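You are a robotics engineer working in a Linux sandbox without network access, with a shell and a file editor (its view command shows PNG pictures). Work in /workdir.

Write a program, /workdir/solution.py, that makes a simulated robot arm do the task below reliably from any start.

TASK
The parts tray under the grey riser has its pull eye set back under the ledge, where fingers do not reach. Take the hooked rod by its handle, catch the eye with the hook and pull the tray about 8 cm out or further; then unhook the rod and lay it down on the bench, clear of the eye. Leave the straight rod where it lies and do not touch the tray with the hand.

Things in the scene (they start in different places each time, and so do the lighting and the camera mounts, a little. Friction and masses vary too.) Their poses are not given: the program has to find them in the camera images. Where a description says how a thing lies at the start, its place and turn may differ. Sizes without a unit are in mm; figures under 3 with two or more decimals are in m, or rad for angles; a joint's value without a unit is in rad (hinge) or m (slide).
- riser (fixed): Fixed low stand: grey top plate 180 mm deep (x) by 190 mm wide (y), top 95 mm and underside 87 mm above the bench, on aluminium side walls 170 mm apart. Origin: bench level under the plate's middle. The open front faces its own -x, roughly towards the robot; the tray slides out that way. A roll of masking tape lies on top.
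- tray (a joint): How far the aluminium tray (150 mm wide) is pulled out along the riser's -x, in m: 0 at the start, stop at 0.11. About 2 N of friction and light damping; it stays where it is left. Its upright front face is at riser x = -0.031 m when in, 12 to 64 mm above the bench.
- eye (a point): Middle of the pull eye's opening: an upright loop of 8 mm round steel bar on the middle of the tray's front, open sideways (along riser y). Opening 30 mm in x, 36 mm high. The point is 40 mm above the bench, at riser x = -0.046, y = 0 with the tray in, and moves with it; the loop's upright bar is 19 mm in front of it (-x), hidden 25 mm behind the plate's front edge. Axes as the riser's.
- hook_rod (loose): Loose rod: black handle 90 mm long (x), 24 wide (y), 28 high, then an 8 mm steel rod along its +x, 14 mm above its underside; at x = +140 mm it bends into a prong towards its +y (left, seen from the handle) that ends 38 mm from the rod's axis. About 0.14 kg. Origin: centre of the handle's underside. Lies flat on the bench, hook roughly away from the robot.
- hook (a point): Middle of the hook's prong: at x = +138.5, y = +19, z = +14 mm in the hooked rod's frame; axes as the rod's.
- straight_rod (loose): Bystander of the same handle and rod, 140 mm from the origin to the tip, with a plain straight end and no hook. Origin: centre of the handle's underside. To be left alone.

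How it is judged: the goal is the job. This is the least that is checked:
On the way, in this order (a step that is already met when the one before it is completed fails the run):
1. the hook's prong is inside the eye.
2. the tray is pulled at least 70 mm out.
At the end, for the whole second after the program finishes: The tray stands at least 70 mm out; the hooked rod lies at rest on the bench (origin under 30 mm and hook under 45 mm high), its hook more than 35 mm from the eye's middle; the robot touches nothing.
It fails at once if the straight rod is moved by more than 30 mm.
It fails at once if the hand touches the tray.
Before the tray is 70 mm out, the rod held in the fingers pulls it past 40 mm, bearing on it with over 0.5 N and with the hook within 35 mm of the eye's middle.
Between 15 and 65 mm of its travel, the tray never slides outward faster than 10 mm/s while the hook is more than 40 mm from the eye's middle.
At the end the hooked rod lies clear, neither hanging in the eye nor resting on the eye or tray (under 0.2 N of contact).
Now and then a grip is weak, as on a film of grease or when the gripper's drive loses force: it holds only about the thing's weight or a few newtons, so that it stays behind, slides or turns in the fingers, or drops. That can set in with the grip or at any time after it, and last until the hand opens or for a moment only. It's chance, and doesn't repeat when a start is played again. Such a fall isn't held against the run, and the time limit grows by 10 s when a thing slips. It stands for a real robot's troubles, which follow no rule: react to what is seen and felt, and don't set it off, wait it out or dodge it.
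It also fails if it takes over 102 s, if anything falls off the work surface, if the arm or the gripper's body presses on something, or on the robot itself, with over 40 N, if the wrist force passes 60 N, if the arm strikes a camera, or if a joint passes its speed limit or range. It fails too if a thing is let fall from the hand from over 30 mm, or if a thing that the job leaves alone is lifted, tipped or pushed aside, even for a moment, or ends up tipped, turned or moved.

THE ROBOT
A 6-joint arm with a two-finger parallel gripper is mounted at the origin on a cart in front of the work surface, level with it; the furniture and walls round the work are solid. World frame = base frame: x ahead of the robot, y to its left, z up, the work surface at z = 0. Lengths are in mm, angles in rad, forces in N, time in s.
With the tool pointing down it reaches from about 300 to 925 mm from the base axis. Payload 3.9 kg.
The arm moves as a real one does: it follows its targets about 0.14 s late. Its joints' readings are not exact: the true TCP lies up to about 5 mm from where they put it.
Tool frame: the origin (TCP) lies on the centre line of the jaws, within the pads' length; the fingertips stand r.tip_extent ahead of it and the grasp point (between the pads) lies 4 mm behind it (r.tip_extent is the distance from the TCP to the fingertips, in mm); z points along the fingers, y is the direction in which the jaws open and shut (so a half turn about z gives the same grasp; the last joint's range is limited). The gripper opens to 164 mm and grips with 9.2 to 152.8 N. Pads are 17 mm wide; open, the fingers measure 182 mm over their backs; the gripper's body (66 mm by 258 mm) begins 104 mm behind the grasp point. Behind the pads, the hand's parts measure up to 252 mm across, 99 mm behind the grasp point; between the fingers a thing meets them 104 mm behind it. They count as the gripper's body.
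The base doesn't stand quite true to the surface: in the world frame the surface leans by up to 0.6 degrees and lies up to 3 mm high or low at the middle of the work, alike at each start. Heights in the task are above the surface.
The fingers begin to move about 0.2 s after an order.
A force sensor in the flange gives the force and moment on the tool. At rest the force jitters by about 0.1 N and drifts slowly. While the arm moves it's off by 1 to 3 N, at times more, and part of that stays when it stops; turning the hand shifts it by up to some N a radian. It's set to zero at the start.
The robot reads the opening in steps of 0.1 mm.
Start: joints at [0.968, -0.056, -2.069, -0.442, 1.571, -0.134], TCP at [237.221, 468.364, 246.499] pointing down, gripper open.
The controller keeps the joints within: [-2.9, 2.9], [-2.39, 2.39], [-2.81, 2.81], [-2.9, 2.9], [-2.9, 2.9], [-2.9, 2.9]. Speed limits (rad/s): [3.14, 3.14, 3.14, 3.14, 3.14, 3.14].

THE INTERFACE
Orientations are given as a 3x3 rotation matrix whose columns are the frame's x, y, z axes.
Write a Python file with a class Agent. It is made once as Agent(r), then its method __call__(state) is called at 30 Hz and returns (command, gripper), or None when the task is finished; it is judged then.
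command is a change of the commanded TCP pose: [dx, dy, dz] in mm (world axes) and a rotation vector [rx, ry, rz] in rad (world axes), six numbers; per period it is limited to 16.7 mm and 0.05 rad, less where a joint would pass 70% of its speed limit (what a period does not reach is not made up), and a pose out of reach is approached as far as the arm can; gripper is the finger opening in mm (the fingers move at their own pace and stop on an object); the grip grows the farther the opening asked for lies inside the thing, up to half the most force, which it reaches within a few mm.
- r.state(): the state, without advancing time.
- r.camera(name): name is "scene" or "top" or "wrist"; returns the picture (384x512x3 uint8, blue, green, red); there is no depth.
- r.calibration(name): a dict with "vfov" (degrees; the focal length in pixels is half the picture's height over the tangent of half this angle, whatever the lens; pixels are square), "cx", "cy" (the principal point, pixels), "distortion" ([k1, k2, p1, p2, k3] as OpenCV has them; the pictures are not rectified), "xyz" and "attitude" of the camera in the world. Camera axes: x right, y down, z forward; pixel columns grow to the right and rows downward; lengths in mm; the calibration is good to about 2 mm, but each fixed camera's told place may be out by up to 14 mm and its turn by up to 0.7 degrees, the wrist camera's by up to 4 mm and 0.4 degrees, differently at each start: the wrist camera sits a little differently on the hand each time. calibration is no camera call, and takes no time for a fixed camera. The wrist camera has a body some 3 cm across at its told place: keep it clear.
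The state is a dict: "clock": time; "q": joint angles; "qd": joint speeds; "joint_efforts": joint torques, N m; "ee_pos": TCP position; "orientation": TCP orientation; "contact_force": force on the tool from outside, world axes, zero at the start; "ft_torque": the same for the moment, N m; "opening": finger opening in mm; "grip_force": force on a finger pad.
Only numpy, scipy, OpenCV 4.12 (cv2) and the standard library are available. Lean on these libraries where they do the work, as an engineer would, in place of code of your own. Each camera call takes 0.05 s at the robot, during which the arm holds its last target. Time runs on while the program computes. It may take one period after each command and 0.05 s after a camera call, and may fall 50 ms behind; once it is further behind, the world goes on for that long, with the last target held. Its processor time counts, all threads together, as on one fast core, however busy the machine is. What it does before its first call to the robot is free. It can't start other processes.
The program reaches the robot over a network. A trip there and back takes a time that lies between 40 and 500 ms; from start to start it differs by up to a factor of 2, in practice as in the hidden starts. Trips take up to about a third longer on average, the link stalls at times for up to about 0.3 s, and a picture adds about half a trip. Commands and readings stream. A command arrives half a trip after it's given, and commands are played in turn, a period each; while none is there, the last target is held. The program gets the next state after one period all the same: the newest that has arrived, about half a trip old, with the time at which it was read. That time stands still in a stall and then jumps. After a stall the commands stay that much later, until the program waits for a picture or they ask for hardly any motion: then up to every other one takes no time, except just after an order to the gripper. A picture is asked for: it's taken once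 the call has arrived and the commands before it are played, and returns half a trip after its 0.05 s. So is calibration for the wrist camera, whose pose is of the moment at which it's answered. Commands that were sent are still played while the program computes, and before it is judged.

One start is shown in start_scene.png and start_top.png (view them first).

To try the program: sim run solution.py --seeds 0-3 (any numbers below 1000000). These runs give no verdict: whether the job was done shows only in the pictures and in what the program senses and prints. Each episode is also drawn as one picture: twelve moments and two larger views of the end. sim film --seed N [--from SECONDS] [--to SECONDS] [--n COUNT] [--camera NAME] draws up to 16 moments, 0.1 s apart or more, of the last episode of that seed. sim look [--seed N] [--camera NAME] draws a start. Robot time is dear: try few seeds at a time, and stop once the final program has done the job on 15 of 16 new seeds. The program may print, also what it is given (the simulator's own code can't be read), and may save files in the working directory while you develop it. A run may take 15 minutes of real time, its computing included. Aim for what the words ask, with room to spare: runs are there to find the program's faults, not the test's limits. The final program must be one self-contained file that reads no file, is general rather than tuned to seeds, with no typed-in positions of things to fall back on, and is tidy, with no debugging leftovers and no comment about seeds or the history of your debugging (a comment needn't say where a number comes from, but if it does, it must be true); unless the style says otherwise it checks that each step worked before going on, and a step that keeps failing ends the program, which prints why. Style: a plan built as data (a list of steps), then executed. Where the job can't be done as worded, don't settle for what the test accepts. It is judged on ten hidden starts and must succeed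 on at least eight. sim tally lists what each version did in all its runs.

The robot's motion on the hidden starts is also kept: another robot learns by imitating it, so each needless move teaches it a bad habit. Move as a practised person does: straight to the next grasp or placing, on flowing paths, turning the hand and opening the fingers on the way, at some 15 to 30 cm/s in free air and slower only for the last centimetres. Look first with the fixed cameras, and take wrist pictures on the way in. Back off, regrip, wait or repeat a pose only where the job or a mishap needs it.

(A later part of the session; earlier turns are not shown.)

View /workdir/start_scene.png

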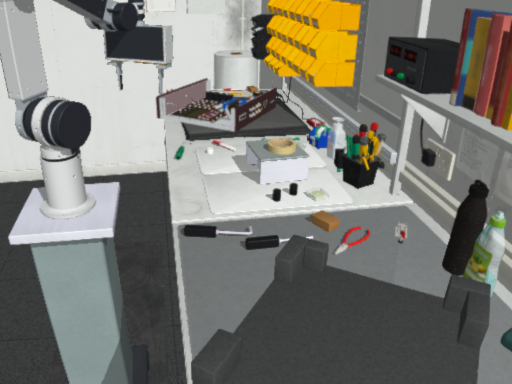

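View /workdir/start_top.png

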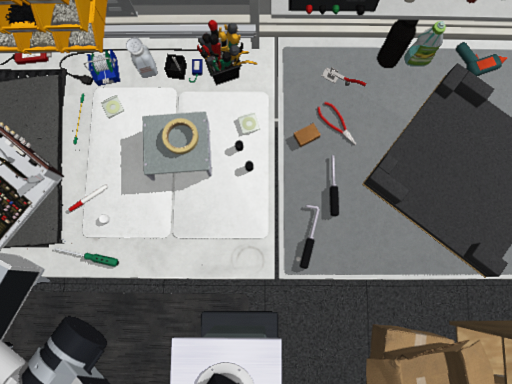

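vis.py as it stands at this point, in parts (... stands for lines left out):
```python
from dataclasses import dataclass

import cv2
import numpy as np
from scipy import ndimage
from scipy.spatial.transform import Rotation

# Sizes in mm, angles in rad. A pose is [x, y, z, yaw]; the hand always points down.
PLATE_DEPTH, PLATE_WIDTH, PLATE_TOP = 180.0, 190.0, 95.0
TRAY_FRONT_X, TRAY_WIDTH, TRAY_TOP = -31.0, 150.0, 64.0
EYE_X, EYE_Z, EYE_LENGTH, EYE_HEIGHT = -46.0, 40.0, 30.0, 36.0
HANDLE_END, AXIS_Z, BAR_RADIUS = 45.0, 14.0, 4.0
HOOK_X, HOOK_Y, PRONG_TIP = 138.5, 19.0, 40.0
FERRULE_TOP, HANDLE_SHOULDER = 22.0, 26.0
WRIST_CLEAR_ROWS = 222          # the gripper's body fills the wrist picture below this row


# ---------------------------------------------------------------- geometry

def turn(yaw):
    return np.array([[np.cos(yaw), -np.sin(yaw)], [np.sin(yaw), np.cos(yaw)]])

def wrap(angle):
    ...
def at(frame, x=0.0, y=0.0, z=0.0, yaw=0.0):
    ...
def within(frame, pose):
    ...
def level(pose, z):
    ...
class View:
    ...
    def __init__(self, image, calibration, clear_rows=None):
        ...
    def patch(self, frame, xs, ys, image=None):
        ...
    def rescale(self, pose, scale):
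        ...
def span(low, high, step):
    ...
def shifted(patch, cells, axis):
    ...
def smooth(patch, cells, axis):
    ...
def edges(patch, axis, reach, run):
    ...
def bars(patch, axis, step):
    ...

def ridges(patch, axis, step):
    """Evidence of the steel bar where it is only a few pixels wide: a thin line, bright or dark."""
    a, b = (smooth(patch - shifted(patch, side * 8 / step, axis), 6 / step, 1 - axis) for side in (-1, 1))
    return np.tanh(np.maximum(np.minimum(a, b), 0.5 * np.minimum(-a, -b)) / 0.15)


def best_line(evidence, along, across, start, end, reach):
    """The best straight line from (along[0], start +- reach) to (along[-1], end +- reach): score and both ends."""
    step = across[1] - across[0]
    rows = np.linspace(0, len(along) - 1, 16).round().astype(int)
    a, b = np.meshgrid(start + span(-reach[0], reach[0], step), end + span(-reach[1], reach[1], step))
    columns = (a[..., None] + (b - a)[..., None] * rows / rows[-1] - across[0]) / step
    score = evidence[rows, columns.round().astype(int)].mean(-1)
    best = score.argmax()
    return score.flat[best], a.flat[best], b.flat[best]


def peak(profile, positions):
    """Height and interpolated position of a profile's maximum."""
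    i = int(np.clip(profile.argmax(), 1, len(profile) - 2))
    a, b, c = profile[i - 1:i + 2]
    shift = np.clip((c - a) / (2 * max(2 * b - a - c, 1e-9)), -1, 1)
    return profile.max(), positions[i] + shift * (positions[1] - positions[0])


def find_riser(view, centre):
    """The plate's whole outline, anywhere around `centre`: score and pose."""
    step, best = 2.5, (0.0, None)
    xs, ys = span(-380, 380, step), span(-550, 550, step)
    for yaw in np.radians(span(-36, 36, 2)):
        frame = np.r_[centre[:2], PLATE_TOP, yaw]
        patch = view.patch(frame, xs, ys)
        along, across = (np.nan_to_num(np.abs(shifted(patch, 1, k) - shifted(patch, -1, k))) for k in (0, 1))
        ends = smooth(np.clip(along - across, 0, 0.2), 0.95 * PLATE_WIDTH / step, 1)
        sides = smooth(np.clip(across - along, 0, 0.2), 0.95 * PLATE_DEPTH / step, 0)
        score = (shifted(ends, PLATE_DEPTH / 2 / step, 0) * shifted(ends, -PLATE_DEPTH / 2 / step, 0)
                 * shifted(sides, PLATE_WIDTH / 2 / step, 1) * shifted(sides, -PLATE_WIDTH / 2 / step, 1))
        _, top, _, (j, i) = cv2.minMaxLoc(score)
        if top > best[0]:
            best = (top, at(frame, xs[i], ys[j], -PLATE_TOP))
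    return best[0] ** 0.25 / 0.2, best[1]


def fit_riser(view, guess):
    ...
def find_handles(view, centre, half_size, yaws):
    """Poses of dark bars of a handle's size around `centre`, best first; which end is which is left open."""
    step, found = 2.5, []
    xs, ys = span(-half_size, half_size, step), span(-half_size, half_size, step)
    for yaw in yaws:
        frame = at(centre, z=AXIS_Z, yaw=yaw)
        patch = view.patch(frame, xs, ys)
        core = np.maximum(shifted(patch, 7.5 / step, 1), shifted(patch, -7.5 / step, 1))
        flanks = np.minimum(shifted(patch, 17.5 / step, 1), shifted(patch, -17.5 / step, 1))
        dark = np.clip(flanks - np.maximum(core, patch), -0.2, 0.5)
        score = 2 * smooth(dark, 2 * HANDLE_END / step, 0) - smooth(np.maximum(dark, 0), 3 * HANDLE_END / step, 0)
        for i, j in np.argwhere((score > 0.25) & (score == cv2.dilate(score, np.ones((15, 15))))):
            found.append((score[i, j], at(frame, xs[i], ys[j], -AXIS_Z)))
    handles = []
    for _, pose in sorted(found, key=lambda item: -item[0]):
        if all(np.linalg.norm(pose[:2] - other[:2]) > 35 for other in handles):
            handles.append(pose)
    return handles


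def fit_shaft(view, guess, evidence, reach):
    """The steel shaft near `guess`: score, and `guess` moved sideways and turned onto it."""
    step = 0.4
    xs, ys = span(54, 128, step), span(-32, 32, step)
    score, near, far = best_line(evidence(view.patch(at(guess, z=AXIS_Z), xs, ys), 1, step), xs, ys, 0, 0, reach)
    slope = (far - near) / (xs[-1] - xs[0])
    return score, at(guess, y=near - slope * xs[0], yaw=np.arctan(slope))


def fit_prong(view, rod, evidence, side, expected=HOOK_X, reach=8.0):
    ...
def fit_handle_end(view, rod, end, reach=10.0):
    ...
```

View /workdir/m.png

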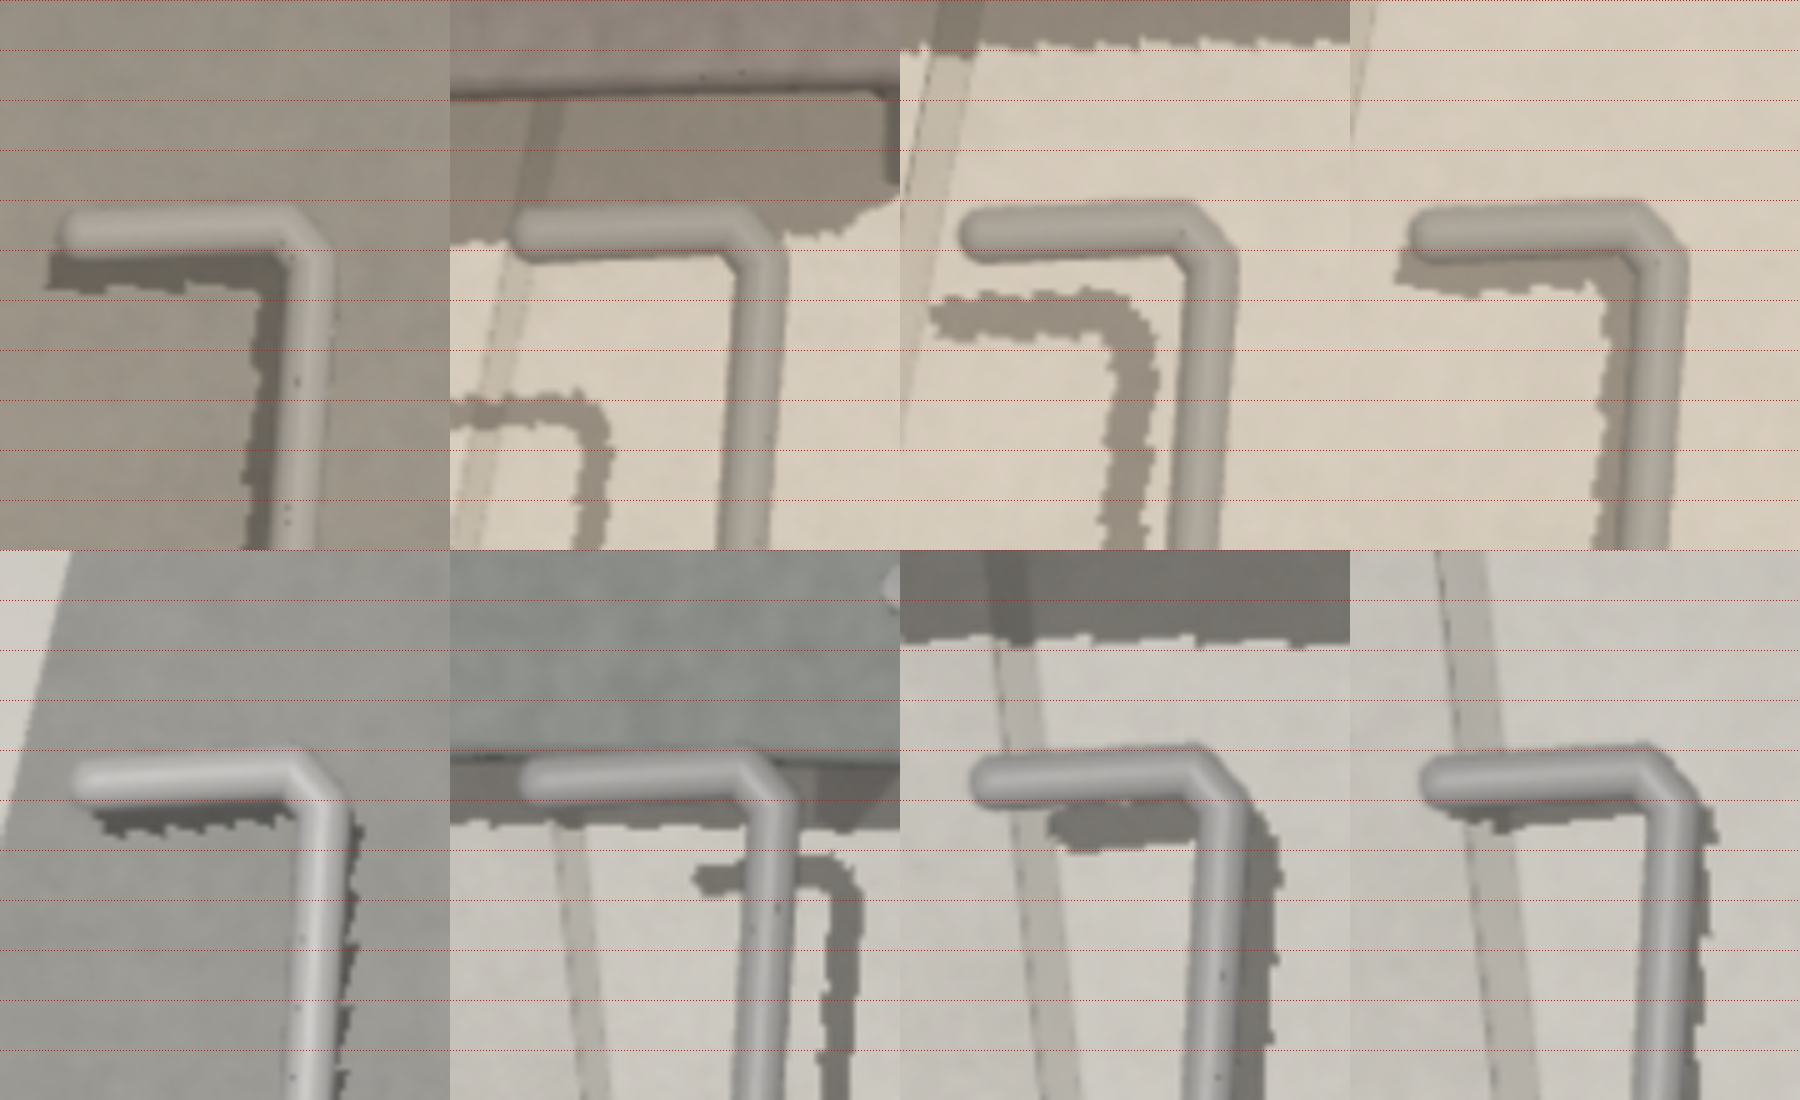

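```bash
cd /workdir; python3 - <<'E'
s=open('vis.py').read()
s=s.replace('''from dataclasses import dataclass

import cv2
import numpy as np
from scipy import ndimage
from scipy.spatial.transform import Rotation

# Sizes in mm, angles in rad. A pose is [x, y, z, yaw]; the hand always points down.
''','''"""Pull the parts tray out from under the riser with the hooked rod, then lay the rod down.

The job is the list PLAN at the end of this file. Every step checks its own result and raises
Mishap if it is wrong; the rod is then set down, and the plan is gone through again, leaving
out the steps that are no longer needed.

Lengths are in mm, angles in rad. A pose is [x, y, z, yaw]; the hand always points down.
"""
from collections import Counter, namedtuple
from itertools import product

import cv2
import numpy as np

# The things, in their own frames.
''')
s=s.replace('''WRIST_CLEAR_ROWS = 222          # the gripper's body fills the wrist picture below this row
''','''PULLING_X = EYE_X - EYE_LENGTH / 2 + BAR_RADIUS     # the prong's middle when it bears on the eye, tray in

# The robot.
RATE = 30
REACH = (300.0, 925.0)
WRIST_CLEAR_ROWS = 222          # the gripper's body fills the wrist picture below this row
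OPEN, SHUT, EMPTY = 46.0, 14.0, 19.0                # finger openings; under EMPTY nothing is held
FIRM_GRIP, BUMP = 25.0, 20.0    # N
FAST, BRISK, CAREFUL, SLOW, TURN_RATE = 280.0, 170.0, 100.0, 50.0, 1.0

# The way the job is done.
GRASP_X, GRASP_Z = 15.0, 18.0   # the TCP on the handle, near the rod's balance point
SIGHT_X, SIGHT_Z = -28.0, 135.0  # the TCP from which the wrist camera sees the whole rod
CARRY_Z = 80.0                  # the rod's underside while it is carried
STAGING_X = -112.0              # the hook waits here, just outside the ledge
BESIDE_Y, HOOKED_Y = 58.0, 17.0  # the shaft's distance from the eye, passing it and hooked
PULL, ENOUGH = 93.0, 80.0       # the tray's travel: aimed for, and accepted
CLEAR_OF_EYE = 50.0
MAX_FAILURES = 4
''')
a=s.index('def best_line'); b=s.index('def find_riser')
s=s[:a]+'''def best_line(evidence, along, across, reach):
    """The best line through `evidence` whose two ends lie within `reach` of 0 across: score and both ends."""
    step = across[1] - across[0]
    rows = np.linspace(0, len(along) - 1, 16).round().astype(int)
    near, far = np.meshgrid(span(-reach[0], reach[0], step), span(-reach[1], reach[1], step))
    columns = (near[..., None] + (far - near)[..., None] * rows / rows[-1] - across[0]) / step
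    score = evidence[rows, columns.round().astype(int)].mean(-1)
    return peak(score, near)[0], peak(score, near)[1], peak(score, far)[1]


def peak(score, positions):
    """The highest score, and the position of the middle of its hump."""
    top = score.max()
    weight = np.maximum(score - top + 0.2 * abs(top) + 1e-6, 0)
    humps, _ = ndimage.label(weight)
    return top, np.average(positions, weights=weight * (humps == humps.flat[score.argmax()]))


'''+s[b:]
s=s.replace('import numpy as np\n','import numpy as np\nfrom scipy import ndimage\n',1)
s=s.replace("    return peak(score, near)[0], peak(score, near)[1], peak(score, far)[1]","    return *peak(score, near), peak(score, far)[1]")
s=s.replace("xs, ys, 0, 0, reach)","xs, ys, reach)")
s=s.replace('''        score = 2 * smooth(dark, 2 * HANDLE_END / step, 0) - smooth(np.maximum(dark, 0), 3 * HANDLE_END / step, 0)
''','''        beyond = smooth(np.maximum(dark, 0), 20 / step, 0)
        score = smooth(dark, 2 * HANDLE_END / step, 0) - np.maximum(
            shifted(beyond, (HANDLE_END + 15) / step, 0), shifted(beyond, -(HANDLE_END + 15) / step, 0)) / 1.5
''').replace("(score > 0.25)","(score > 0.2)")
s=s.replace('''        if all(np.linalg.norm(pose[:2] - other[:2]) > 35 for other in handles):
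''','''        apart = all(np.linalg.norm(pose[:2] - other[:2]) > 35 for other in handles)
        if apart and REACH[0] < np.linalg.norm(pose[:2]) < REACH[1]:
''').replace("    return handles\n","    return handles[:5]\n")
s=s.replace("def find_riser(view, centre):\n    \"\"\"The plate's whole outline, anywhere around `centre`: score and pose.\"\"\"","def find_riser(view):\n    \"\"\"The plate's whole outline, anywhere within the arm's reach: score and pose.\"\"\"").replace("np.r_[centre[:2], PLATE_TOP, yaw]","np.array([np.mean(REACH), 0, PLATE_TOP, yaw])")
s+='''

Rod = namedtuple("Rod", "pose side score")      # side: 1 prong to the left, -1 to the right, 0 no prong seen


def find_rods(view, centre, half_size, evidence):
    """Handles with a shaft around `centre`, those with the plainest prong first."""
    rods = []
    for handle in find_handles(view, centre, half_size, np.radians(span(-90, 84, 6))):
        shaft, pose = max((fit_shaft(view, at(handle, yaw=end), evidence, (6, 14)) for end in (0, np.pi)),
                          key=lambda fit: fit[0])
        if shaft > 0.55:
            pose = at(pose, fit_handle_end(view, pose, 1)[1] - HANDLE_END)
            prong, side = max((fit_prong(view, pose, evidence, side)[0], side) for side in (1, -1))
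            rods.append(Rod(pose, side if prong > 0.55 else 0, shaft * prong))
    return sorted(rods, key=lambda rod: -rod.score)


def refine_height(view, rod):
    """The rod's pose with the height that its apparent length gives, or None if an end is not seen."""
    contrast, rear = fit_handle_end(view, rod.pose, -1, reach=6)
    _, prong = fit_prong(view, rod.pose, bars, rod.side)
    scale = (prong - rear) / (HOOK_X + HANDLE_END)
    if contrast < 0.3 or abs(scale - 1) > 0.04:
        return None
    return at(view.rescale(at(rod.pose, prong, z=AXIS_Z), scale), -HOOK_X, z=-AXIS_Z)


def fit_eye(view, riser):
    """The eye's top bar, where it shows in front of the ledge: score, and the tray's travel."""
    return 0.0, 0.0


def clutter_map(view, riser, rods):
    """Which cells of FRONT_XS by FRONT_YS, in front of the riser, are taken or off the bench."""
    _, saturation, value = cv2.split(cv2.cvtColor(view.patch(riser, FRONT_XS, FRONT_YS, view.colour),
                                                  cv2.COLOR_BGR2HSV))
    taken = ((value < 0.4 * np.percentile(value, 75)) | (saturation > 110)).astype(np.uint8)
    for rod in rods:
        ends = [front_cell(within(riser, at(rod.pose, x)))[::-1] for x in (-HANDLE_END, HOOK_X)]
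        cv2.line(taken, *ends, 1, thickness=8)
    return taken.astype(bool)


def front_cell(point):
    return tuple(int(np.clip(round((value - grid[0]) / FRONT_STEP), 0, len(grid) - 1))
                 for value, grid in zip(point, (FRONT_XS, FRONT_YS)))


FRONT_STEP = 4.0
FRONT_XS, FRONT_YS = span(-440, -40, FRONT_STEP), span(-340, 340, FRONT_STEP)


# ---------------------------------------------------------------- the arm

class Mishap(Exception):
    """A step did not come out as it should."""


class Arm:
    """Smooth motion, fingers and cameras. Methods that take time are generators of commands."""

    def __init__(self, robot):
        self.robot = robot
        self.state = robot.state()
        self.target = self.pose
        self.opening = self.state["opening"]
        self.holding = False
        self.lens = robot.calibration("wrist")
        hand = self.state["orientation"]
        self.camera_offset = hand.T @ (self.lens["xyz"] - self.state["ee_pos"])
        self.camera_attitude = hand.T @ self.lens["attitude"]

    @property
    def pose(self):
        forward = self.state["orientation"][:, 0]
        return np.r_[self.state["ee_pos"], np.arctan2(forward[1], forward[0])]

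    @property
    def force(self):
        return np.asarray(self.state["contact_force"])

    @property
    def lost_hold(self):
        return self.holding and self.state["opening"] < EMPTY

    def command(self, target):
        change, self.target = target - self.target, target
        return [*change[:3], 0.0, 0.0, change[3]], self.opening

    def wait(self, seconds):
        for _ in range(round(seconds * RATE)):
            yield self.command(self.target)

    def path(self, legs):
        """One target per period along the (pose, speed) legs, with the corners and both ends rounded off."""
        times, poses = [0.0], [self.target]
        for pose, speed in legs:
            change = pose - poses[-1]
            times.append(times[-1] + max(np.linalg.norm(change[:3]) / speed, abs(change[3]) / TURN_RATE, 1e-3))
            poses.append(pose)
        window = np.hanning(14)[1:-1]
        clock = np.arange(2 - len(window), times[-1] * RATE + len(window)) / RATE
        return np.column_stack([np.convolve(np.interp(clock, times, values), window / window.sum(), "valid")
                                for values in np.transpose(poses)])

    def move(self, *legs):
        """Follow the legs in one flowing motion; stop if the rod is lost or the hand meets something."""
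        change, resting_force = np.zeros(4), self.force
        for target in self.path(legs):
            push = self.force - resting_force
            if np.linalg.norm(push) > BUMP:
                relief = np.r_[self.pose[:3] + 4 * push / np.linalg.norm(push), self.target[3]]
                yield from map(self.command, self.path([(relief, BRISK)]))
                raise Mishap(f"met something with {np.linalg.norm(push):.0f} N")
            if self.lost_hold:
                for share in np.linspace(1, 0, 8):
                    yield self.command(self.target + share * change)
                raise Mishap("the rod slipped out of the fingers")
            change = target - self.target
            yield self.command(target)

    def overhead_view(self):
        return View(self.robot.camera("top"), self.robot.calibration("top"))

    def wrist_view(self):
        image = self.robot.camera("wrist")
        self.state = self.robot.state()
        hand = self.state["orientation"]
        return View(image, dict(self.lens, xyz=self.state["ee_pos"] + hand @ self.camera_offset,
                                attitude=hand @ self.camera_attitude), WRIST_CLEAR_ROWS)


# ---------------------------------------------------------------- the job

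# The rod's pose in the hand; the x of its prong as seen there (None if hidden); the hook's height in its frame.
Hold = namedtuple("Hold", "pose prong hook_z")


class Job:
    """What is known of the scene, and the steps that act on it."""

    def __init__(self, robot):
        self.arm = Arm(robot)
        self.out_of_view = self.arm.target
        self.riser = self.clutter = self.rod = self.hold = None
        self.riser_sighted = False
        self.overhead_rod = None
        self.side = 1
        self.travel = 0.0
        self.hooked = False
        self.finished = False

    # What is known.

    @property
    def tray_out(self):
        return self.travel >= ENOUGH

    def bend(self, rod):
        """The far end of the rod's shaft, in the riser's frame."""
        return within(self.riser, at(rod, HOOK_X))

    def held_rod(self):
        return at(self.arm.target, *self.hold.pose)

    def hand_for(self, x, y, lift, yaw=0.0):
        """The hand's pose that puts the shaft's end at (x, y) of the riser, with the handle `lift` off the bench."""
        rod = at(at(self.riser, x, y, lift, yaw), -HOOK_X)
        return at(rod, *within(self.hold.pose, np.zeros(4)))

    def hand_at_eye_level(self, x, offset):
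        return self.hand_for(x, -self.side * offset, EYE_Z - self.hold.hook_z)

    def hook_hidden(self, rod):
        x, y, _, _ = self.bend(rod)
        return abs(x) < PLATE_DEPTH / 2 + 2 * BAR_RADIUS and abs(y) < PLATE_WIDTH / 2

    def measure_hold(self, view, expected):
        """The rod as the wrist camera sees it in the hand, near the pose `expected` there."""
        guess = at(self.arm.pose, *expected)
        shaft, rod = fit_shaft(view, guess, bars, (5, 12))
        contrast, front = fit_handle_end(view, rod, 1)
        if shaft < 0.55 or contrast < 0.3:
            raise Mishap("the rod does not lie in the fingers as it should")
        rod = at(rod, front - HANDLE_END)
        prong = None
        if not self.hook_hidden(rod):
            score, prong = fit_prong(view, rod, bars, self.side)
            if score < 0.55:
                raise Mishap("the hook is not where it should be")
        return within(self.arm.pose, rod), prong

    def check_hold(self, view, slide=3.0, swing=7.0, tilt=2.5):
        """Make sure that the rod has not moved in the fingers; a tilt shows as a change in its apparent length."""
        if self.arm.lost_hold:
            raise Mishap("the rod slipped out of the fingers")
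        pose, prong = self.measure_hold(view, self.hold.pose)
        moved = within(at(self.hold.pose, HOOK_X), at(pose, HOOK_X))
        tilted = None not in (prong, self.hold.prong) and abs(prong - self.hold.prong) > tilt
        self.hold = self.hold._replace(pose=pose)
        if abs(moved[0]) > slide or abs(moved[1]) > swing or tilted:
            raise Mishap("the rod has moved in the fingers")

    def check_grip(self):
        if self.arm.state["grip_force"] < FIRM_GRIP:
            raise Mishap("the grip is weak")

    def way_out(self):
        """Legs that take the hook out of the eye and from under the ledge, if it is there."""
        x, y, _, _ = self.bend(self.held_rod())
        legs = []
        if self.hooked:
            x = PULLING_X - self.travel + 5
            legs += [(self.hand_at_eye_level(x, -self.side * y), SLOW)]
            y = -self.side * (BESIDE_Y + 4)
            legs += [(self.hand_at_eye_level(x, -self.side * y), CAREFUL)]
        if x > STAGING_X + 8 and abs(y) < PLATE_WIDTH / 2:
            legs += [(self.hand_at_eye_level(STAGING_X, -self.side * y), CAREFUL)]
        return legs

    def free_place(self):
        """The nearest place (x, y, yaw of the shaft's end) in front of the tray where the rod can lie."""
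        room = ndimage.distance_transform_edt(~self.clutter) * FRONT_STEP
        outline = np.array([(0, 0), (0, self.side * PRONG_TIP), (-45, 0), (-90, 0), (-150, 0),
                            *product((-HOOK_X - HANDLE_END,), (-12, 12)),
                            *product((GRASP_X - HOOK_X,), (-OPEN / 2 - 10, OPEN / 2 + 10))])
        nearest_x = min(STAGING_X, PULLING_X - self.travel)

        def cost(place):
            x, y, yaw = place
            clearance = min(room[front_cell(point)] for point in outline @ turn(yaw).T + (x, y))
            distance = np.linalg.norm(self.hand_for(x, y, 0, yaw)[:2] - self.arm.target[:2])
            return distance + 60 * abs(yaw) + 30 * max(0, 16 - clearance)

        return min(product(nearest_x - span(0, 40, 20), -self.side * span(85, 145, 20),
                           self.side * span(0, 0.9, 0.15)), key=cost)

    def release(self):
        self.rod, self.hold = self.held_rod(), None
        self.rod[2] = self.riser[2]
        self.arm.holding, self.arm.opening = False, OPEN
        yield from self.arm.wait(0.35)

    def go_and_look_at(self, rod):
        """Bring the open hand over `rod`, rising first if it is low, and take a wrist picture."""
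        sight = at(rod, SIGHT_X, z=SIGHT_Z)
        legs = [(level(self.arm.target, 60), BRISK)] if self.arm.target[2] < 50 else []
        self.arm.opening = OPEN
        yield from self.arm.move(*legs, (sight, FAST))
        yield from self.arm.wait(0.2)
        return self.arm.wrist_view()

    def see_tray(self, view):
        score, travel = fit_eye(view, self.riser)
        if score > 0.55:
            self.travel = travel
        return score > 0.55

    # The steps.

    def survey(self):
        view = self.arm.overhead_view()
        score, riser = find_riser(view)
        if score < 0.4:
            raise Mishap("the riser is not in the overhead picture")
        rods = find_rods(view, level(np.array([np.mean(REACH), 0, 0, 0]), 0), 550, ridges)
        hooked = next((rod for rod in rods if rod.side == 1), None)
        if hooked is None:
            raise Mishap("the hooked rod is not in the overhead picture")
        self.riser, self.rod, self.overhead_rod = riser, hooked.pose, hooked.pose
        self.clutter = clutter_map(view, riser, [rod for rod in rods if rod is not hooked])
        yield from ()

    def search(self):
        """Find a lost rod from overhead, with the arm out of the way."""
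        yield from self.arm.move((level(self.arm.target, SIGHT_Z + 40), BRISK), (self.out_of_view, FAST))
        rods = find_rods(self.arm.overhead_view(), np.array([np.mean(REACH), 0, 0, 0]), 550, ridges)
        rods = [rod for rod in rods if rod.side or self.hook_hidden(rod.pose)]
        if not rods:
            raise Mishap("the hooked rod is not in the overhead picture")
        self.rod = rods[0].pose

    def sight_rod(self):
        """Locate the loose rod with the wrist camera, and see how far the job has come."""
        guess = self.rod
        view = yield from self.go_and_look_at(guess)
        rods = find_rods(view, at(self.arm.pose, 20, z=guess[2] - self.arm.pose[2]), 220, bars)
        rod = next((rod for rod in rods if rod.side or self.hook_hidden(rod.pose)), None)
        if rod is None:
            self.rod = None
            raise Mishap("the hooked rod is not in the wrist picture")
        self.rod, self.side = rod.pose, rod.side or self.side
        if self.overhead_rod is not None:
            self.riser[:2] += rod.pose[:2] - self.overhead_rod[:2]      # both share the overhead camera's error
            self.overhead_rod = None
        x, y, _, yaw = self.bend(rod.pose)
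        if self.riser_sighted and not self.see_tray(view) and self.hooked:
            self.travel = max(0.0, PULLING_X - x)
        self.hooked = (abs(x - EYE_X + self.travel) < EYE_LENGTH / 2 and abs(yaw) < 0.6
                       and 0 < -self.side * y < PRONG_TIP)
        if rod.side and not self.hooked and not self.hook_hidden(rod.pose):
            refined = refine_height(view, rod)
            self.rod = rod.pose if refined is None else refined
        hook = within(self.riser, at(self.rod, HOOK_X, self.side * HOOK_Y, AXIS_Z))
        eye = np.array([EYE_X - self.travel, 0, EYE_Z])
        before_tray = x + 2 * BAR_RADIUS < TRAY_FRONT_X - self.travel or abs(hook[1]) > TRAY_WIDTH / 2 + 25
        self.finished = self.tray_out and before_tray and np.linalg.norm(hook[:3] - eye) > CLEAR_OF_EYE

    def grasp(self):
        rest = EYE_Z - EYE_HEIGHT / 2 + BAR_RADIUS if self.hooked else AXIS_Z
        grasp = at(self.rod, GRASP_X, z=GRASP_Z + (rest - AXIS_Z) / 3)
        x, y, _, _ = within(self.riser, grasp)
        if x > min(-PLATE_DEPTH / 2, TRAY_FRONT_X - self.travel) - 45 and abs(y) < PLATE_WIDTH / 2 + 45:
            raise Mishap("the handle lies too close to the tray to be grasped")
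        yield from self.arm.move((at(grasp, z=35), BRISK), (grasp, CAREFUL))
        self.arm.opening = SHUT
        yield from self.arm.wait(0.45)
        view = self.arm.wrist_view()
        self.arm.holding = True
        self.hold = Hold(within(grasp, self.rod), None, rest)
        if not EMPTY < self.arm.state["opening"] < 30:
            raise Mishap("the fingers did not close on the handle")
        self.check_grip()
        self.hold = Hold(*self.measure_hold(view, self.hold.pose), rest)

    def carry_to_riser(self):
        """Bring the hook in front of the ledge, and locate the riser with the wrist camera."""
        legs = self.way_out()
        self.hooked = False
        start = legs[-1][0] if legs else self.arm.target
        x = min(STAGING_X, TRAY_FRONT_X - self.travel - 25)
        staging = self.hand_for(x, -self.side * BESIDE_Y, CARRY_Z)
        yield from self.arm.move(*legs, (level(start, staging[2] - 10), BRISK), (staging, FAST))
        yield from self.arm.wait(0.2)
        view = self.arm.wrist_view()
        score, riser, front = fit_riser(view, self.riser)
        if score > 0.7 and front > 0.5:
            self.riser, self.riser_sighted = riser, True
        self.check_hold(view)
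        self.check_grip()
        if not self.riser_sighted:
            raise Mishap("the riser's front edge is not in the wrist picture")
        if self.travel > 0:
            self.see_tray(view)

    def hook_eye(self):
        """Down to the eye's height, in beside the eye, and sideways through it."""
        x = EYE_X - self.travel - 2
        yield from self.arm.move((self.hand_at_eye_level(min(STAGING_X, x - 10), BESIDE_Y), BRISK),
                                 (self.hand_at_eye_level(x, BESIDE_Y), CAREFUL),
                                 (self.hand_at_eye_level(x, HOOKED_Y), 0.7 * CAREFUL))
        self.hooked = True
        self.check_hold(self.arm.wrist_view())
        self.check_grip()

    def pull_tray(self):
        contact = PULLING_X - self.travel
        yield from self.arm.move((self.hand_at_eye_level(contact - 3, HOOKED_Y), SLOW),
                                 (self.hand_at_eye_level(PULLING_X - PULL, HOOKED_Y), CAREFUL))
        view = self.arm.wrist_view()
        seen = self.see_tray(view)
        self.check_hold(view, slide=6.0, swing=10.0, tilt=4.0)
        if not seen:
            self.hooked = False
        if not self.tray_out:
            raise Mishap("the tray did not come out")

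    def lay_down(self):
        """Unhook, and put the rod on the nearest free place."""
        legs = self.way_out()
        x, y, yaw = self.free_place()
        yield from self.arm.move(*legs, (self.hand_for(x, y, 12, yaw), CAREFUL), (self.hand_for(x, y, 1, yaw), SLOW))
        self.hooked = False
        yield from self.release()

    def confirm(self):
        yield from self.sight_rod()
        if not self.finished:
            raise Mishap("the rod does not lie clear of a pulled-out tray")

    def let_go(self):
        """After a mishap: put down whatever is still in the fingers, so that it can be taken afresh."""
        arm = self.arm
        if not arm.lost_hold:
            arm.opening = arm.state["opening"] + 0.0
            low = level(arm.target, self.riser[2] - self.hold.pose[2] + 1)
            yield from arm.move((low, CAREFUL))
        yield from self.release()


Step = namedtuple("Step", "name action needed")

PLAN = [
    Step("survey the bench", Job.survey, lambda job: job.riser is None),
    Step("let go of the rod", Job.let_go, lambda job: job.hold is not None),
    Step("search for the rod", Job.search, lambda job: job.rod is None),
    Step("sight the rod", Job.sight_rod, lambda job: True),
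    Step("grasp the handle", Job.grasp, lambda job: not job.finished),
    Step("carry the rod to the riser", Job.carry_to_riser, lambda job: not job.tray_out and not job.hooked),
    Step("hook the eye", Job.hook_eye, lambda job: not job.tray_out and not job.hooked),
    Step("pull the tray", Job.pull_tray, lambda job: not job.tray_out),
    Step("unhook and lay the rod down", Job.lay_down, lambda job: not job.finished),
    Step("confirm the result", Job.confirm, lambda job: not job.finished),
]


def execute(plan, job):
    """Go through the plan, starting over after each mishap, until it is done or a step keeps failing."""
    failures = Counter()
    while not job.finished:
        for step in plan:
            try:
                if step.needed(job):
                    yield from step.action(job)
            except Mishap as mishap:
                failures[step.name] += 1
                print(f"{job.arm.state['clock']:.1f} s, {step.name}: {mishap}")
                if failures[step.name] == MAX_FAILURES:
                    print(f"Giving up: '{step.name}' has failed {MAX_FAILURES} times.")
                    return
                break
    print(f"Done: the tray is {job.travel:.0f} mm out and the rod lies clear.")


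class Agent:
    def __init__(self, robot):
        self.job = Job(robot)
        self.commands = execute(PLAN, self.job)

    def __call__(self, state):
        self.job.arm.state = state
        return next(self.commands, None)
'''
open('solution.py','w').write(s)
E
cat > devtail.py <<'E'

import pickle, time, sys
np.set_printoptions(precision=2,suppress=True,linewidth=200)
LOG={'views':[],'log':[]}
def _trace(name):
    f=globals()[name]
    def g(*a,**k):
        r=f(*a,**k); print('   ',name,fmt(r)); return r
    globals()[name]=g
def fmt(r):
    if isinstance(r,(tuple,list)): return '('+', '.join(fmt(x) for x in r)+')'
    if isinstance(r,(float,np.floating)): return f'{r:.2f}'
    return str(r)
for n in TRACE: _trace(n)
_mh=Job.measure_hold
def mh(s,v,e):
    r=_mh(s,v,e); print('    hold',fmt(r),'hook',at(r[0],HOOK_X)[:2],'grip',round(s.arm.state['grip_force']),s.arm.state['opening']); return r
Job.measure_hold=mh
for nm in ('wrist_view','overhead_view'):
    def mk(nm,f):
        def g(s):
            v=f(s); j=CUR[0]
            LOG['views'].append(dict(step=CUR[1],im=v.colour,cal=dict(s.lens if nm=='wrist_view' else s.robot.calibration('top'),xyz=v.xyz,attitude=v.attitude),kind=nm,pose=s.pose,riser=None if j.riser is None else j.riser.copy(),rod=j.rod,hold=None if j.hold is None else tuple(j.hold),travel=j.travel)); return v
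        return g
    setattr(Arm,nm,mk(nm,getattr(Arm,nm)))
CUR=[None,None]
def _st(step):
    def act(job):
        CUR[:]=job,step.name; print(f"{job.arm.state['clock']:.1f} > {step.name}")
        yield from step.action(job)
    return step._replace(action=act)
PLAN[:]=[_st(s) for s in PLAN]
_call=Agent.__call__
def call(s,st):
    r=_call(s,st); LOG['log'].append((CUR[1],st,s.job.arm.target,s.job.arm.opening))
    if r is None:
        pickle.dump(LOG,open(f'd/{TAG}{time.time():.3f}.pkl','wb'))
    return r
Agent.__call__=call
E
cat > x1.py <<'E'
TAG='a'; TRACE=['find_riser','find_rods','fit_riser','refine_height']
def fit_eye(view,riser):
    return (1.0,93.0) if CUR[1] in('pull the tray','confirm the result') else (0,0)
def lay(self):
    legs=self.way_out(); x,y,yaw=self.free_place(); print('place',x,y,yaw)
    yield from self.arm.move(*legs,(self.hand_for(x,y,12,yaw),CAREFUL),(self.hand_for(x,y,5,yaw),SLOW))
    yield from self.arm.wait(.7)
    f0=self.arm.force[2]; z0=self.hand_for(x,y,0,yaw)[2]; out=[]
    for k in range(110):
        yield self.arm.command(self.arm.target-[0,0,.13,0])
        if k%3==0: out.append((round(float(self.arm.pose[2]-z0),1),round(float(self.arm.force[2]-f0),1)))
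        if self.arm.force[2]-f0>4: break
    for k in range(6):
        yield from self.arm.wait(.1); out.append((round(float(self.arm.pose[2]-z0),1),round(float(self.arm.force[2]-f0),1)))
    print('touch',out[-12:],'cmd',self.arm.target[2]-z0)
    self.hooked=False
    yield from self.release()
PLAN[8]=PLAN[8]._replace(action=lay)
E
cat solution.py x1.py devtail.py > dev.py; sim run dev.py --seeds 2-4
```

```text
seed 2: ran (25.12 s, 0.42 s of it while the program computed)
  peaks (forces smoothed over 0.04 s; joint_speed as a share of its limit): {'wrist_N': 47.01, 'joint_speed': 0.46}
  printed:
    0.1 > survey the bench
        find_riser (0.94, [635.25 120.78   0.    -0.1 ])
        find_rods (([ 407.79 -440.95    0.     -0.02], 1, 0.76), ([ 525.74 -252.04    0.     -0.06], 0, 0.07))
    0.1 > sight the rod
        find_rods (([ 392.8  -444.45    0.     -0.  ], 1, 1.23))
        refine_height [ 394.01 -444.33    2.5    -0.  ]
    5.3 > grasp the handle
        hold ([-16.96  -1.09 -18.    -0.01], 139.44) hook [121.52  -2.93] grip 76 23.63
    7.5 > carry the rod to the riser
        fit_riser (1.13, [623.1  115.28  -3.04  -0.09], 0.87)
        hold ([-16.78  -0.48 -18.    -0.02], 139.16) hook [121.7   -2.93] grip 76 23.63
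    10.9 > hook the eye
        hold ([-16.79   0.02 -18.    -0.03], None) hook [121.66  -3.54] grip 76 23.63
    13.4 > pull the tray
        hold ([-16.84  -1.04 -18.    -0.01], 139.54) hook [121.65  -2.65] grip 76 23.63
    15.5 > unhook and lay the rod down
    place -150.0 -85.0 0.8999999999999999
    touch [(2.5, 0.1), (2.2, -0.1), (1.8, 0.0), (1.3, -0.2), (1.0, -0.1), (0.7, 3.3), (0.4, 10.8), (0.4, 20.1), (0.4, 28.4), (0.4, 36.4), (0.4, 43.6), (0.4, 45.9)] cmd -2.279999999999987
    21.3 > confirm the result
    21.9 s, confirm the result: met something with 47 N
    21.9 > sight the rod
        find_rods (([373.17 -58.11  -3.04   0.8 ], 1, 1.28), ([349.98 -80.28  -3.04   0.85], 0, 0.05))
        refine_height [373.44 -57.78  -2.17   0.8 ]
    Done: the tray is 93 mm out and the rod lies clear.
seed 3: ran (24.67 s, 0.49 s of it while the program computed)
  peaks (forces smoothed over 0.04 s; joint_speed as a share of its limit): {'wrist_N': 31.84, 'joint_speed': 0.44}
  printed:
    0.1 > survey the bench
        find_riser (0.96, [628.24 232.92   0.     0.1 ])
        find_rods (([ 522.36 -290.16    0.      0.05], 1, 0.83), ([ 574.62 -484.63    0.     -2.28], 0, 0.09), ([ 477.69 -376.05    0.     -0.01], 0, 0.02))
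    0.1 > sight the rod
        find_rods (([ 520.59 -279.87    0.      0.05], 1, 1.21), ([ 475.4  -369.71    0.      0.01], 0, 0.09))
        refine_height [ 520.74 -279.84    2.05    0.05]
    4.8 > grasp the handle
        hold ([-16.36   0.94 -18.     0.  ], 138.54) hook [122.14   1.33] grip 76 23.63
    7.0 > carry the rod to the riser
        fit_riser (1.07, [632.42 241.92   0.6    0.1 ], 0.85)
        hold ([-16.35  -0.52 -18.     0.01], 140.24) hook [122.14   1.49] grip 76 23.63
    10.1 > hook the eye
        hold ([-16.35  -0.25 -18.     0.01], None) hook [122.14   1.29] grip 76 23.63
    12.6 > pull the tray
        hold ([-16.36  -0.56 -18.     0.01], 140.88) hook [122.13   1.5 ] grip 76 23.63
    14.5 > unhook and lay the rod down
    place -150.0 -85.0 0.6
    touch [(-1.3, 0.4), (-1.7, 0.2), (-2.1, 0.2), (-2.5, 0.2), (-2.7, 0.4), (-3.2, 2.5), (-3.4, 13.9), (-3.4, 20.9), (-3.4, 27.8), (-3.4, 31.4), (-3.4, 31.6), (-3.4, 32.0)] cmd -5.529999999999957
    20.9 > confirm the result
    21.5 s, confirm the result: met something with 32 N
    21.5 > sight the rod
        find_rods (([388.16  53.38   0.6    0.69], 1, 1.39), ([362.09  25.53   0.6    0.66], 0, 0.07))
        refine_height [388.6   53.78   1.29   0.69]
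    Done: the tray is 93 mm out and the rod lies clear.
seed 4: stopped at 19.31 s: the force at the wrist passed 60 N (19.31 s, 0.4 s of it while the program computed)
  peaks (forces smoothed over 0.04 s; joint_speed as a share of its limit): {'wrist_N': 60.27, 'joint_speed': 0.27}
  printed:
    0.2 > survey the bench
        find_riser (0.75, [709.84 112.94   0.    -0.1 ])
        find_rods (([ 432.72 -338.85    0.      0.11], 1, 0.65), ([ 567.3  -442.6     0.     -2.26], 0, 0.09), ([ 504.95 -236.14    0.      0.1 ], 0, 0.03))
    0.2 > sight the rod
        find_rods (([ 448.87 -354.77    0.      0.11], 1, 1.15), ([ 484.67 -250.66    0.      0.11], 0, 0.00))
        refine_height [ 448.78 -354.83   -0.54    0.11]
    5.2 > grasp the handle
        hold ([-15.96  -0.54 -18.    -0.  ], 139.16) hook [122.54  -1.23] grip 76 23.63
    7.5 > carry the rod to the riser
        fit_riser (1.12, [729.49 110.86  -2.43  -0.09], 0.87)
        hold ([-15.92   0.07 -18.    -0.01], 139.31) hook [122.57  -1.63] grip 76 23.63
    10.5 > hook the eye
        hold ([-15.97   0.05 -18.    -0.01], None) hook [122.52  -1.69] grip 76 23.63
    13.0 > pull the tray
        hold ([-15.89   0.11 -18.    -0.01], 139.36) hook [122.6   -1.71] grip 76 23.63
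    15.0 > unhook and lay the rod down
    place -150.0 -85.0 0.0
seed 2 drawn, picture: /workdir/pics/film_7_2.png
seed 3 drawn, picture: /workdir/pics/film_7_3.png
seed 4 drawn, picture: /workdir/pics/film_7_4.png
3 run
```

```bash
cd /workdir; cat > show.py <<'E'
import sys,pickle,glob,cv2,numpy as np
o=[]
for f in sorted(glob.glob(f'd/{sys.argv[1]}*.pkl')):
    D=pickle.load(open(f,'rb')); V=[v for v in D['views'] if v['kind']=='wrist_view' and (len(sys.argv)<3 or any(v['step'].startswith(k) for k in sys.argv[2:]))]
    for v in V:
        im=v['im'][:235].copy(); cv2.putText(im,f[-11:-4]+' '+v['step'],(3,228),0,.45,(0,0,255)); o.append(im)
while len(o)%4: o.append(o[0]*0)
cv2.imwrite('m.png',np.vstack([np.hstack(o[k:k+4]) for k in range(0,len(o),4)]))
E
python3 show.py a
```

View /workdir/m.png

View /workdir/pics/film_7_2.png

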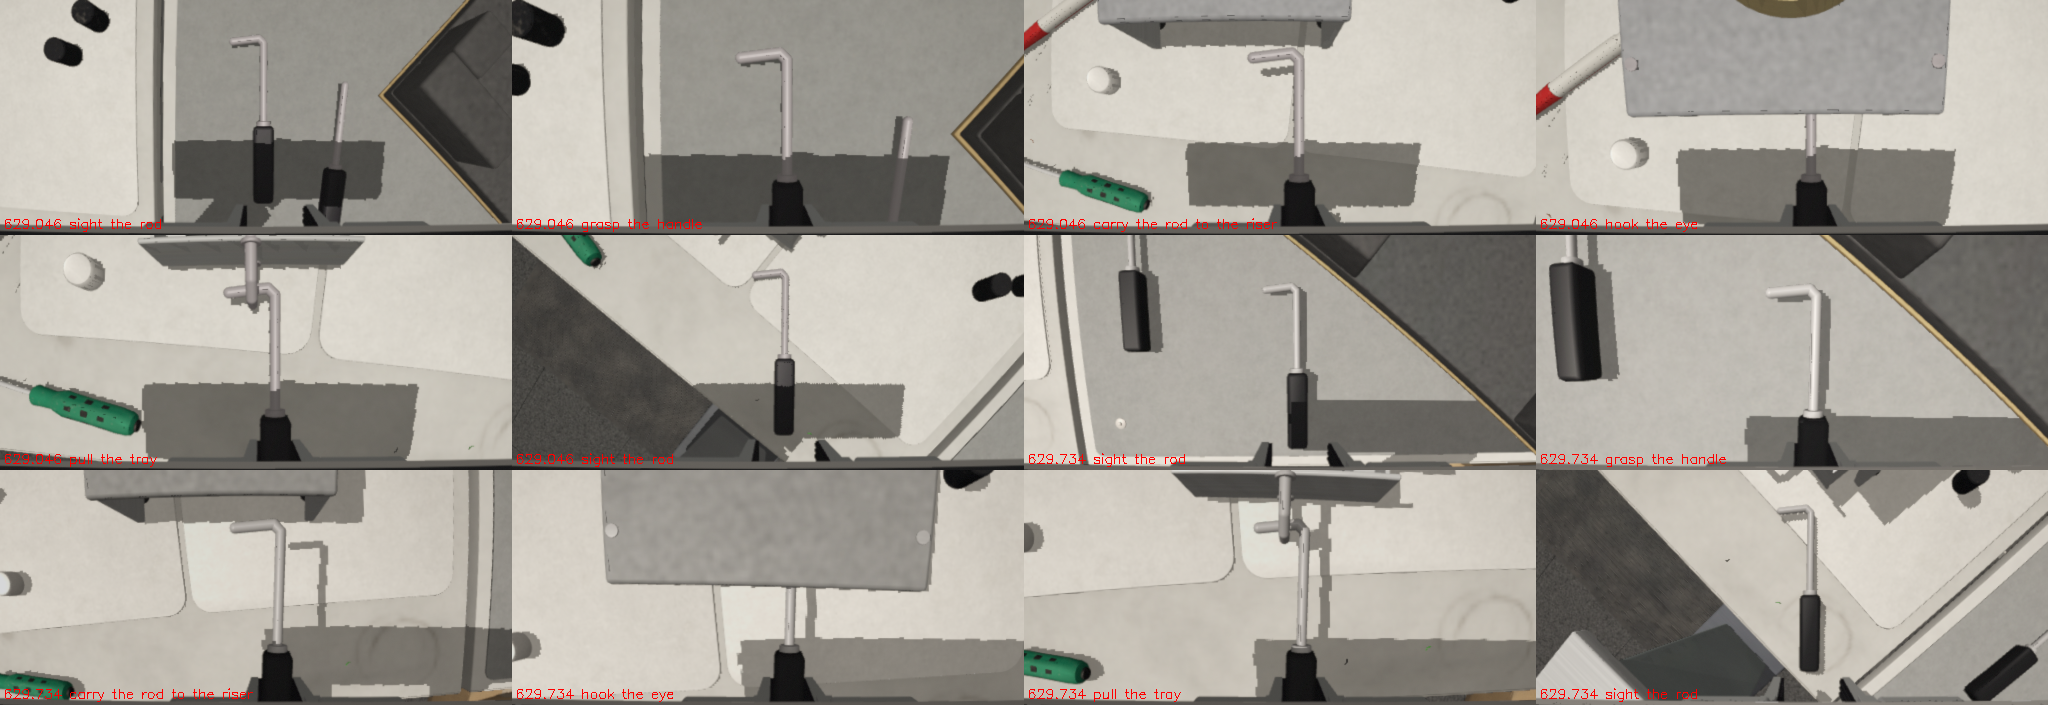

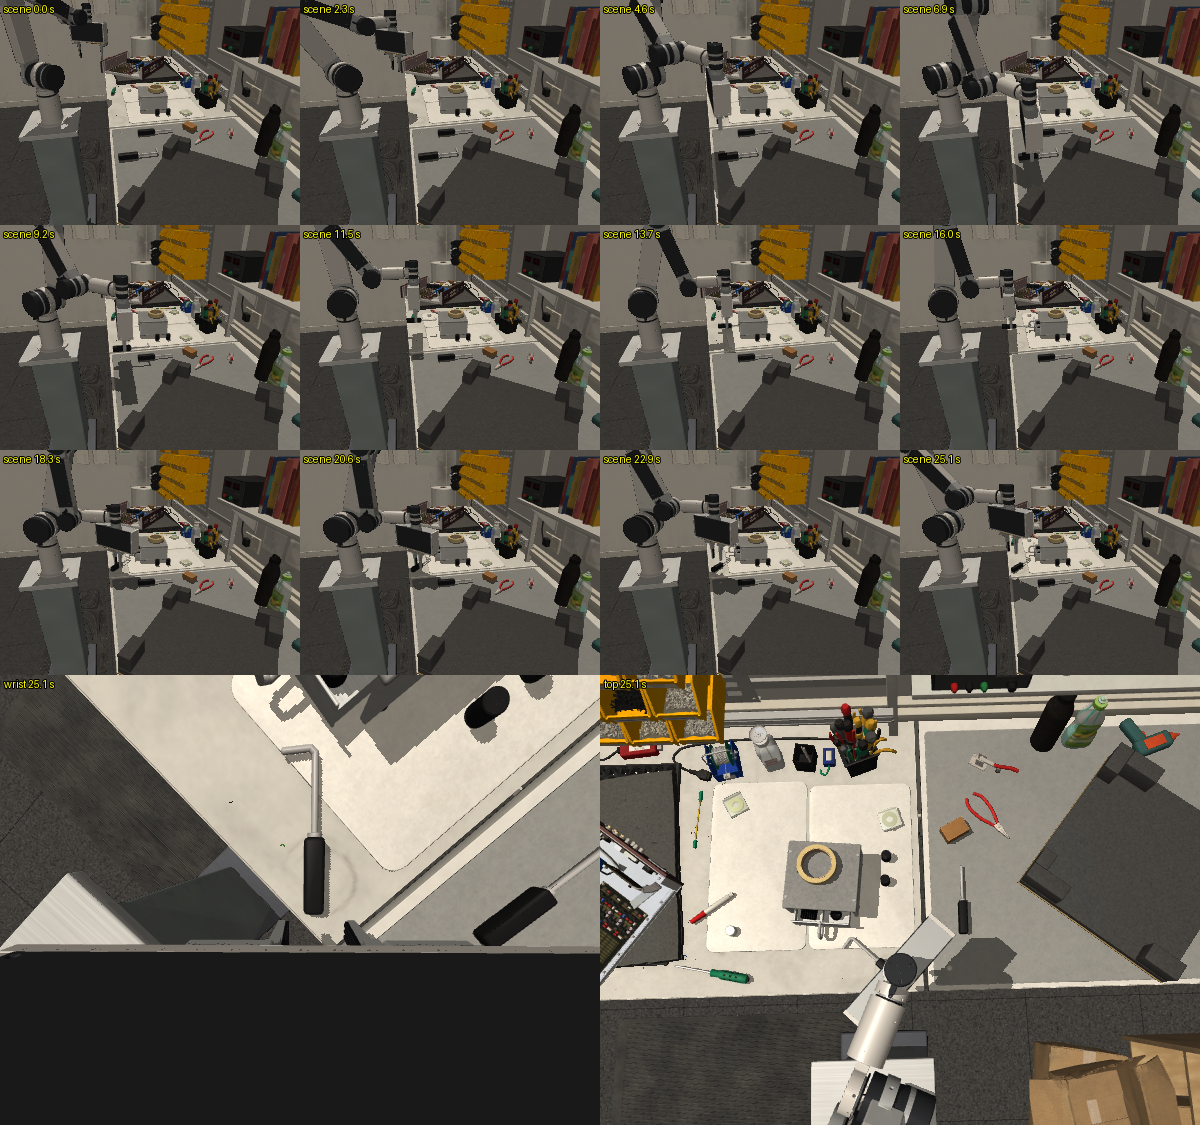

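```bash
cd /workdir; cat > t.py <<'E'
from solution import *
import pickle,glob,time
np.set_printoptions(precision=2,suppress=True)
o=[]
for f in sorted(glob.glob('d/a*.pkl')):
    D=pickle.load(open(f,'rb'))
    for v in D['views']:
        if v['kind']!='wrist_view': continue
        V=View(v['im'],v['cal'],222)
        if v['step'][:4] in('hook','carr'): print(v['step'],v['pose'],fit_riser(V,v['riser']))
        if v['step'][:4] in('pull','carr'):
            xs,ys=span(-200,-70,.4),span(-90,90,.4); fr=at(v['riser'],z=62)
            p=V.patch(fr,xs,ys); e=bars(p,1,.4)
            o.append(np.vstack([V.patch(fr,xs,ys,V.colour)[::-1,::-1],cv2.cvtColor((e.clip(0,1.27)*200).astype('u1'),8)[::-1,::-1]]))
cv2.imwrite('m.png',np.hstack(o))
E
python3 t.py
```

View /workdir/m.png

```text
carry the rod to the riser [400.07 160.27  98.72   0.1 ] (1.0746028423309326, array([632.42, 241.92,   0.6 ,   0.1 ]), np.float32(0.8500741))
hook the eye [464.99 208.7   45.07   0.08] (1.7566249370574951, array([630.34, 242.73,   0.6 ,   0.09]), np.float32(0.8873316))
carry the rod to the riser [382.16  85.5   98.44  -0.09] (1.1309845447540283, array([623.1 , 115.28,  -3.04,  -0.09]), np.float32(0.874054))
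hook the eye [452.81 113.95  41.43  -0.07] (1.8844858407974243, array([619.5 , 115.56,   0.55,  -0.09]), np.float32(0.90705943))
```

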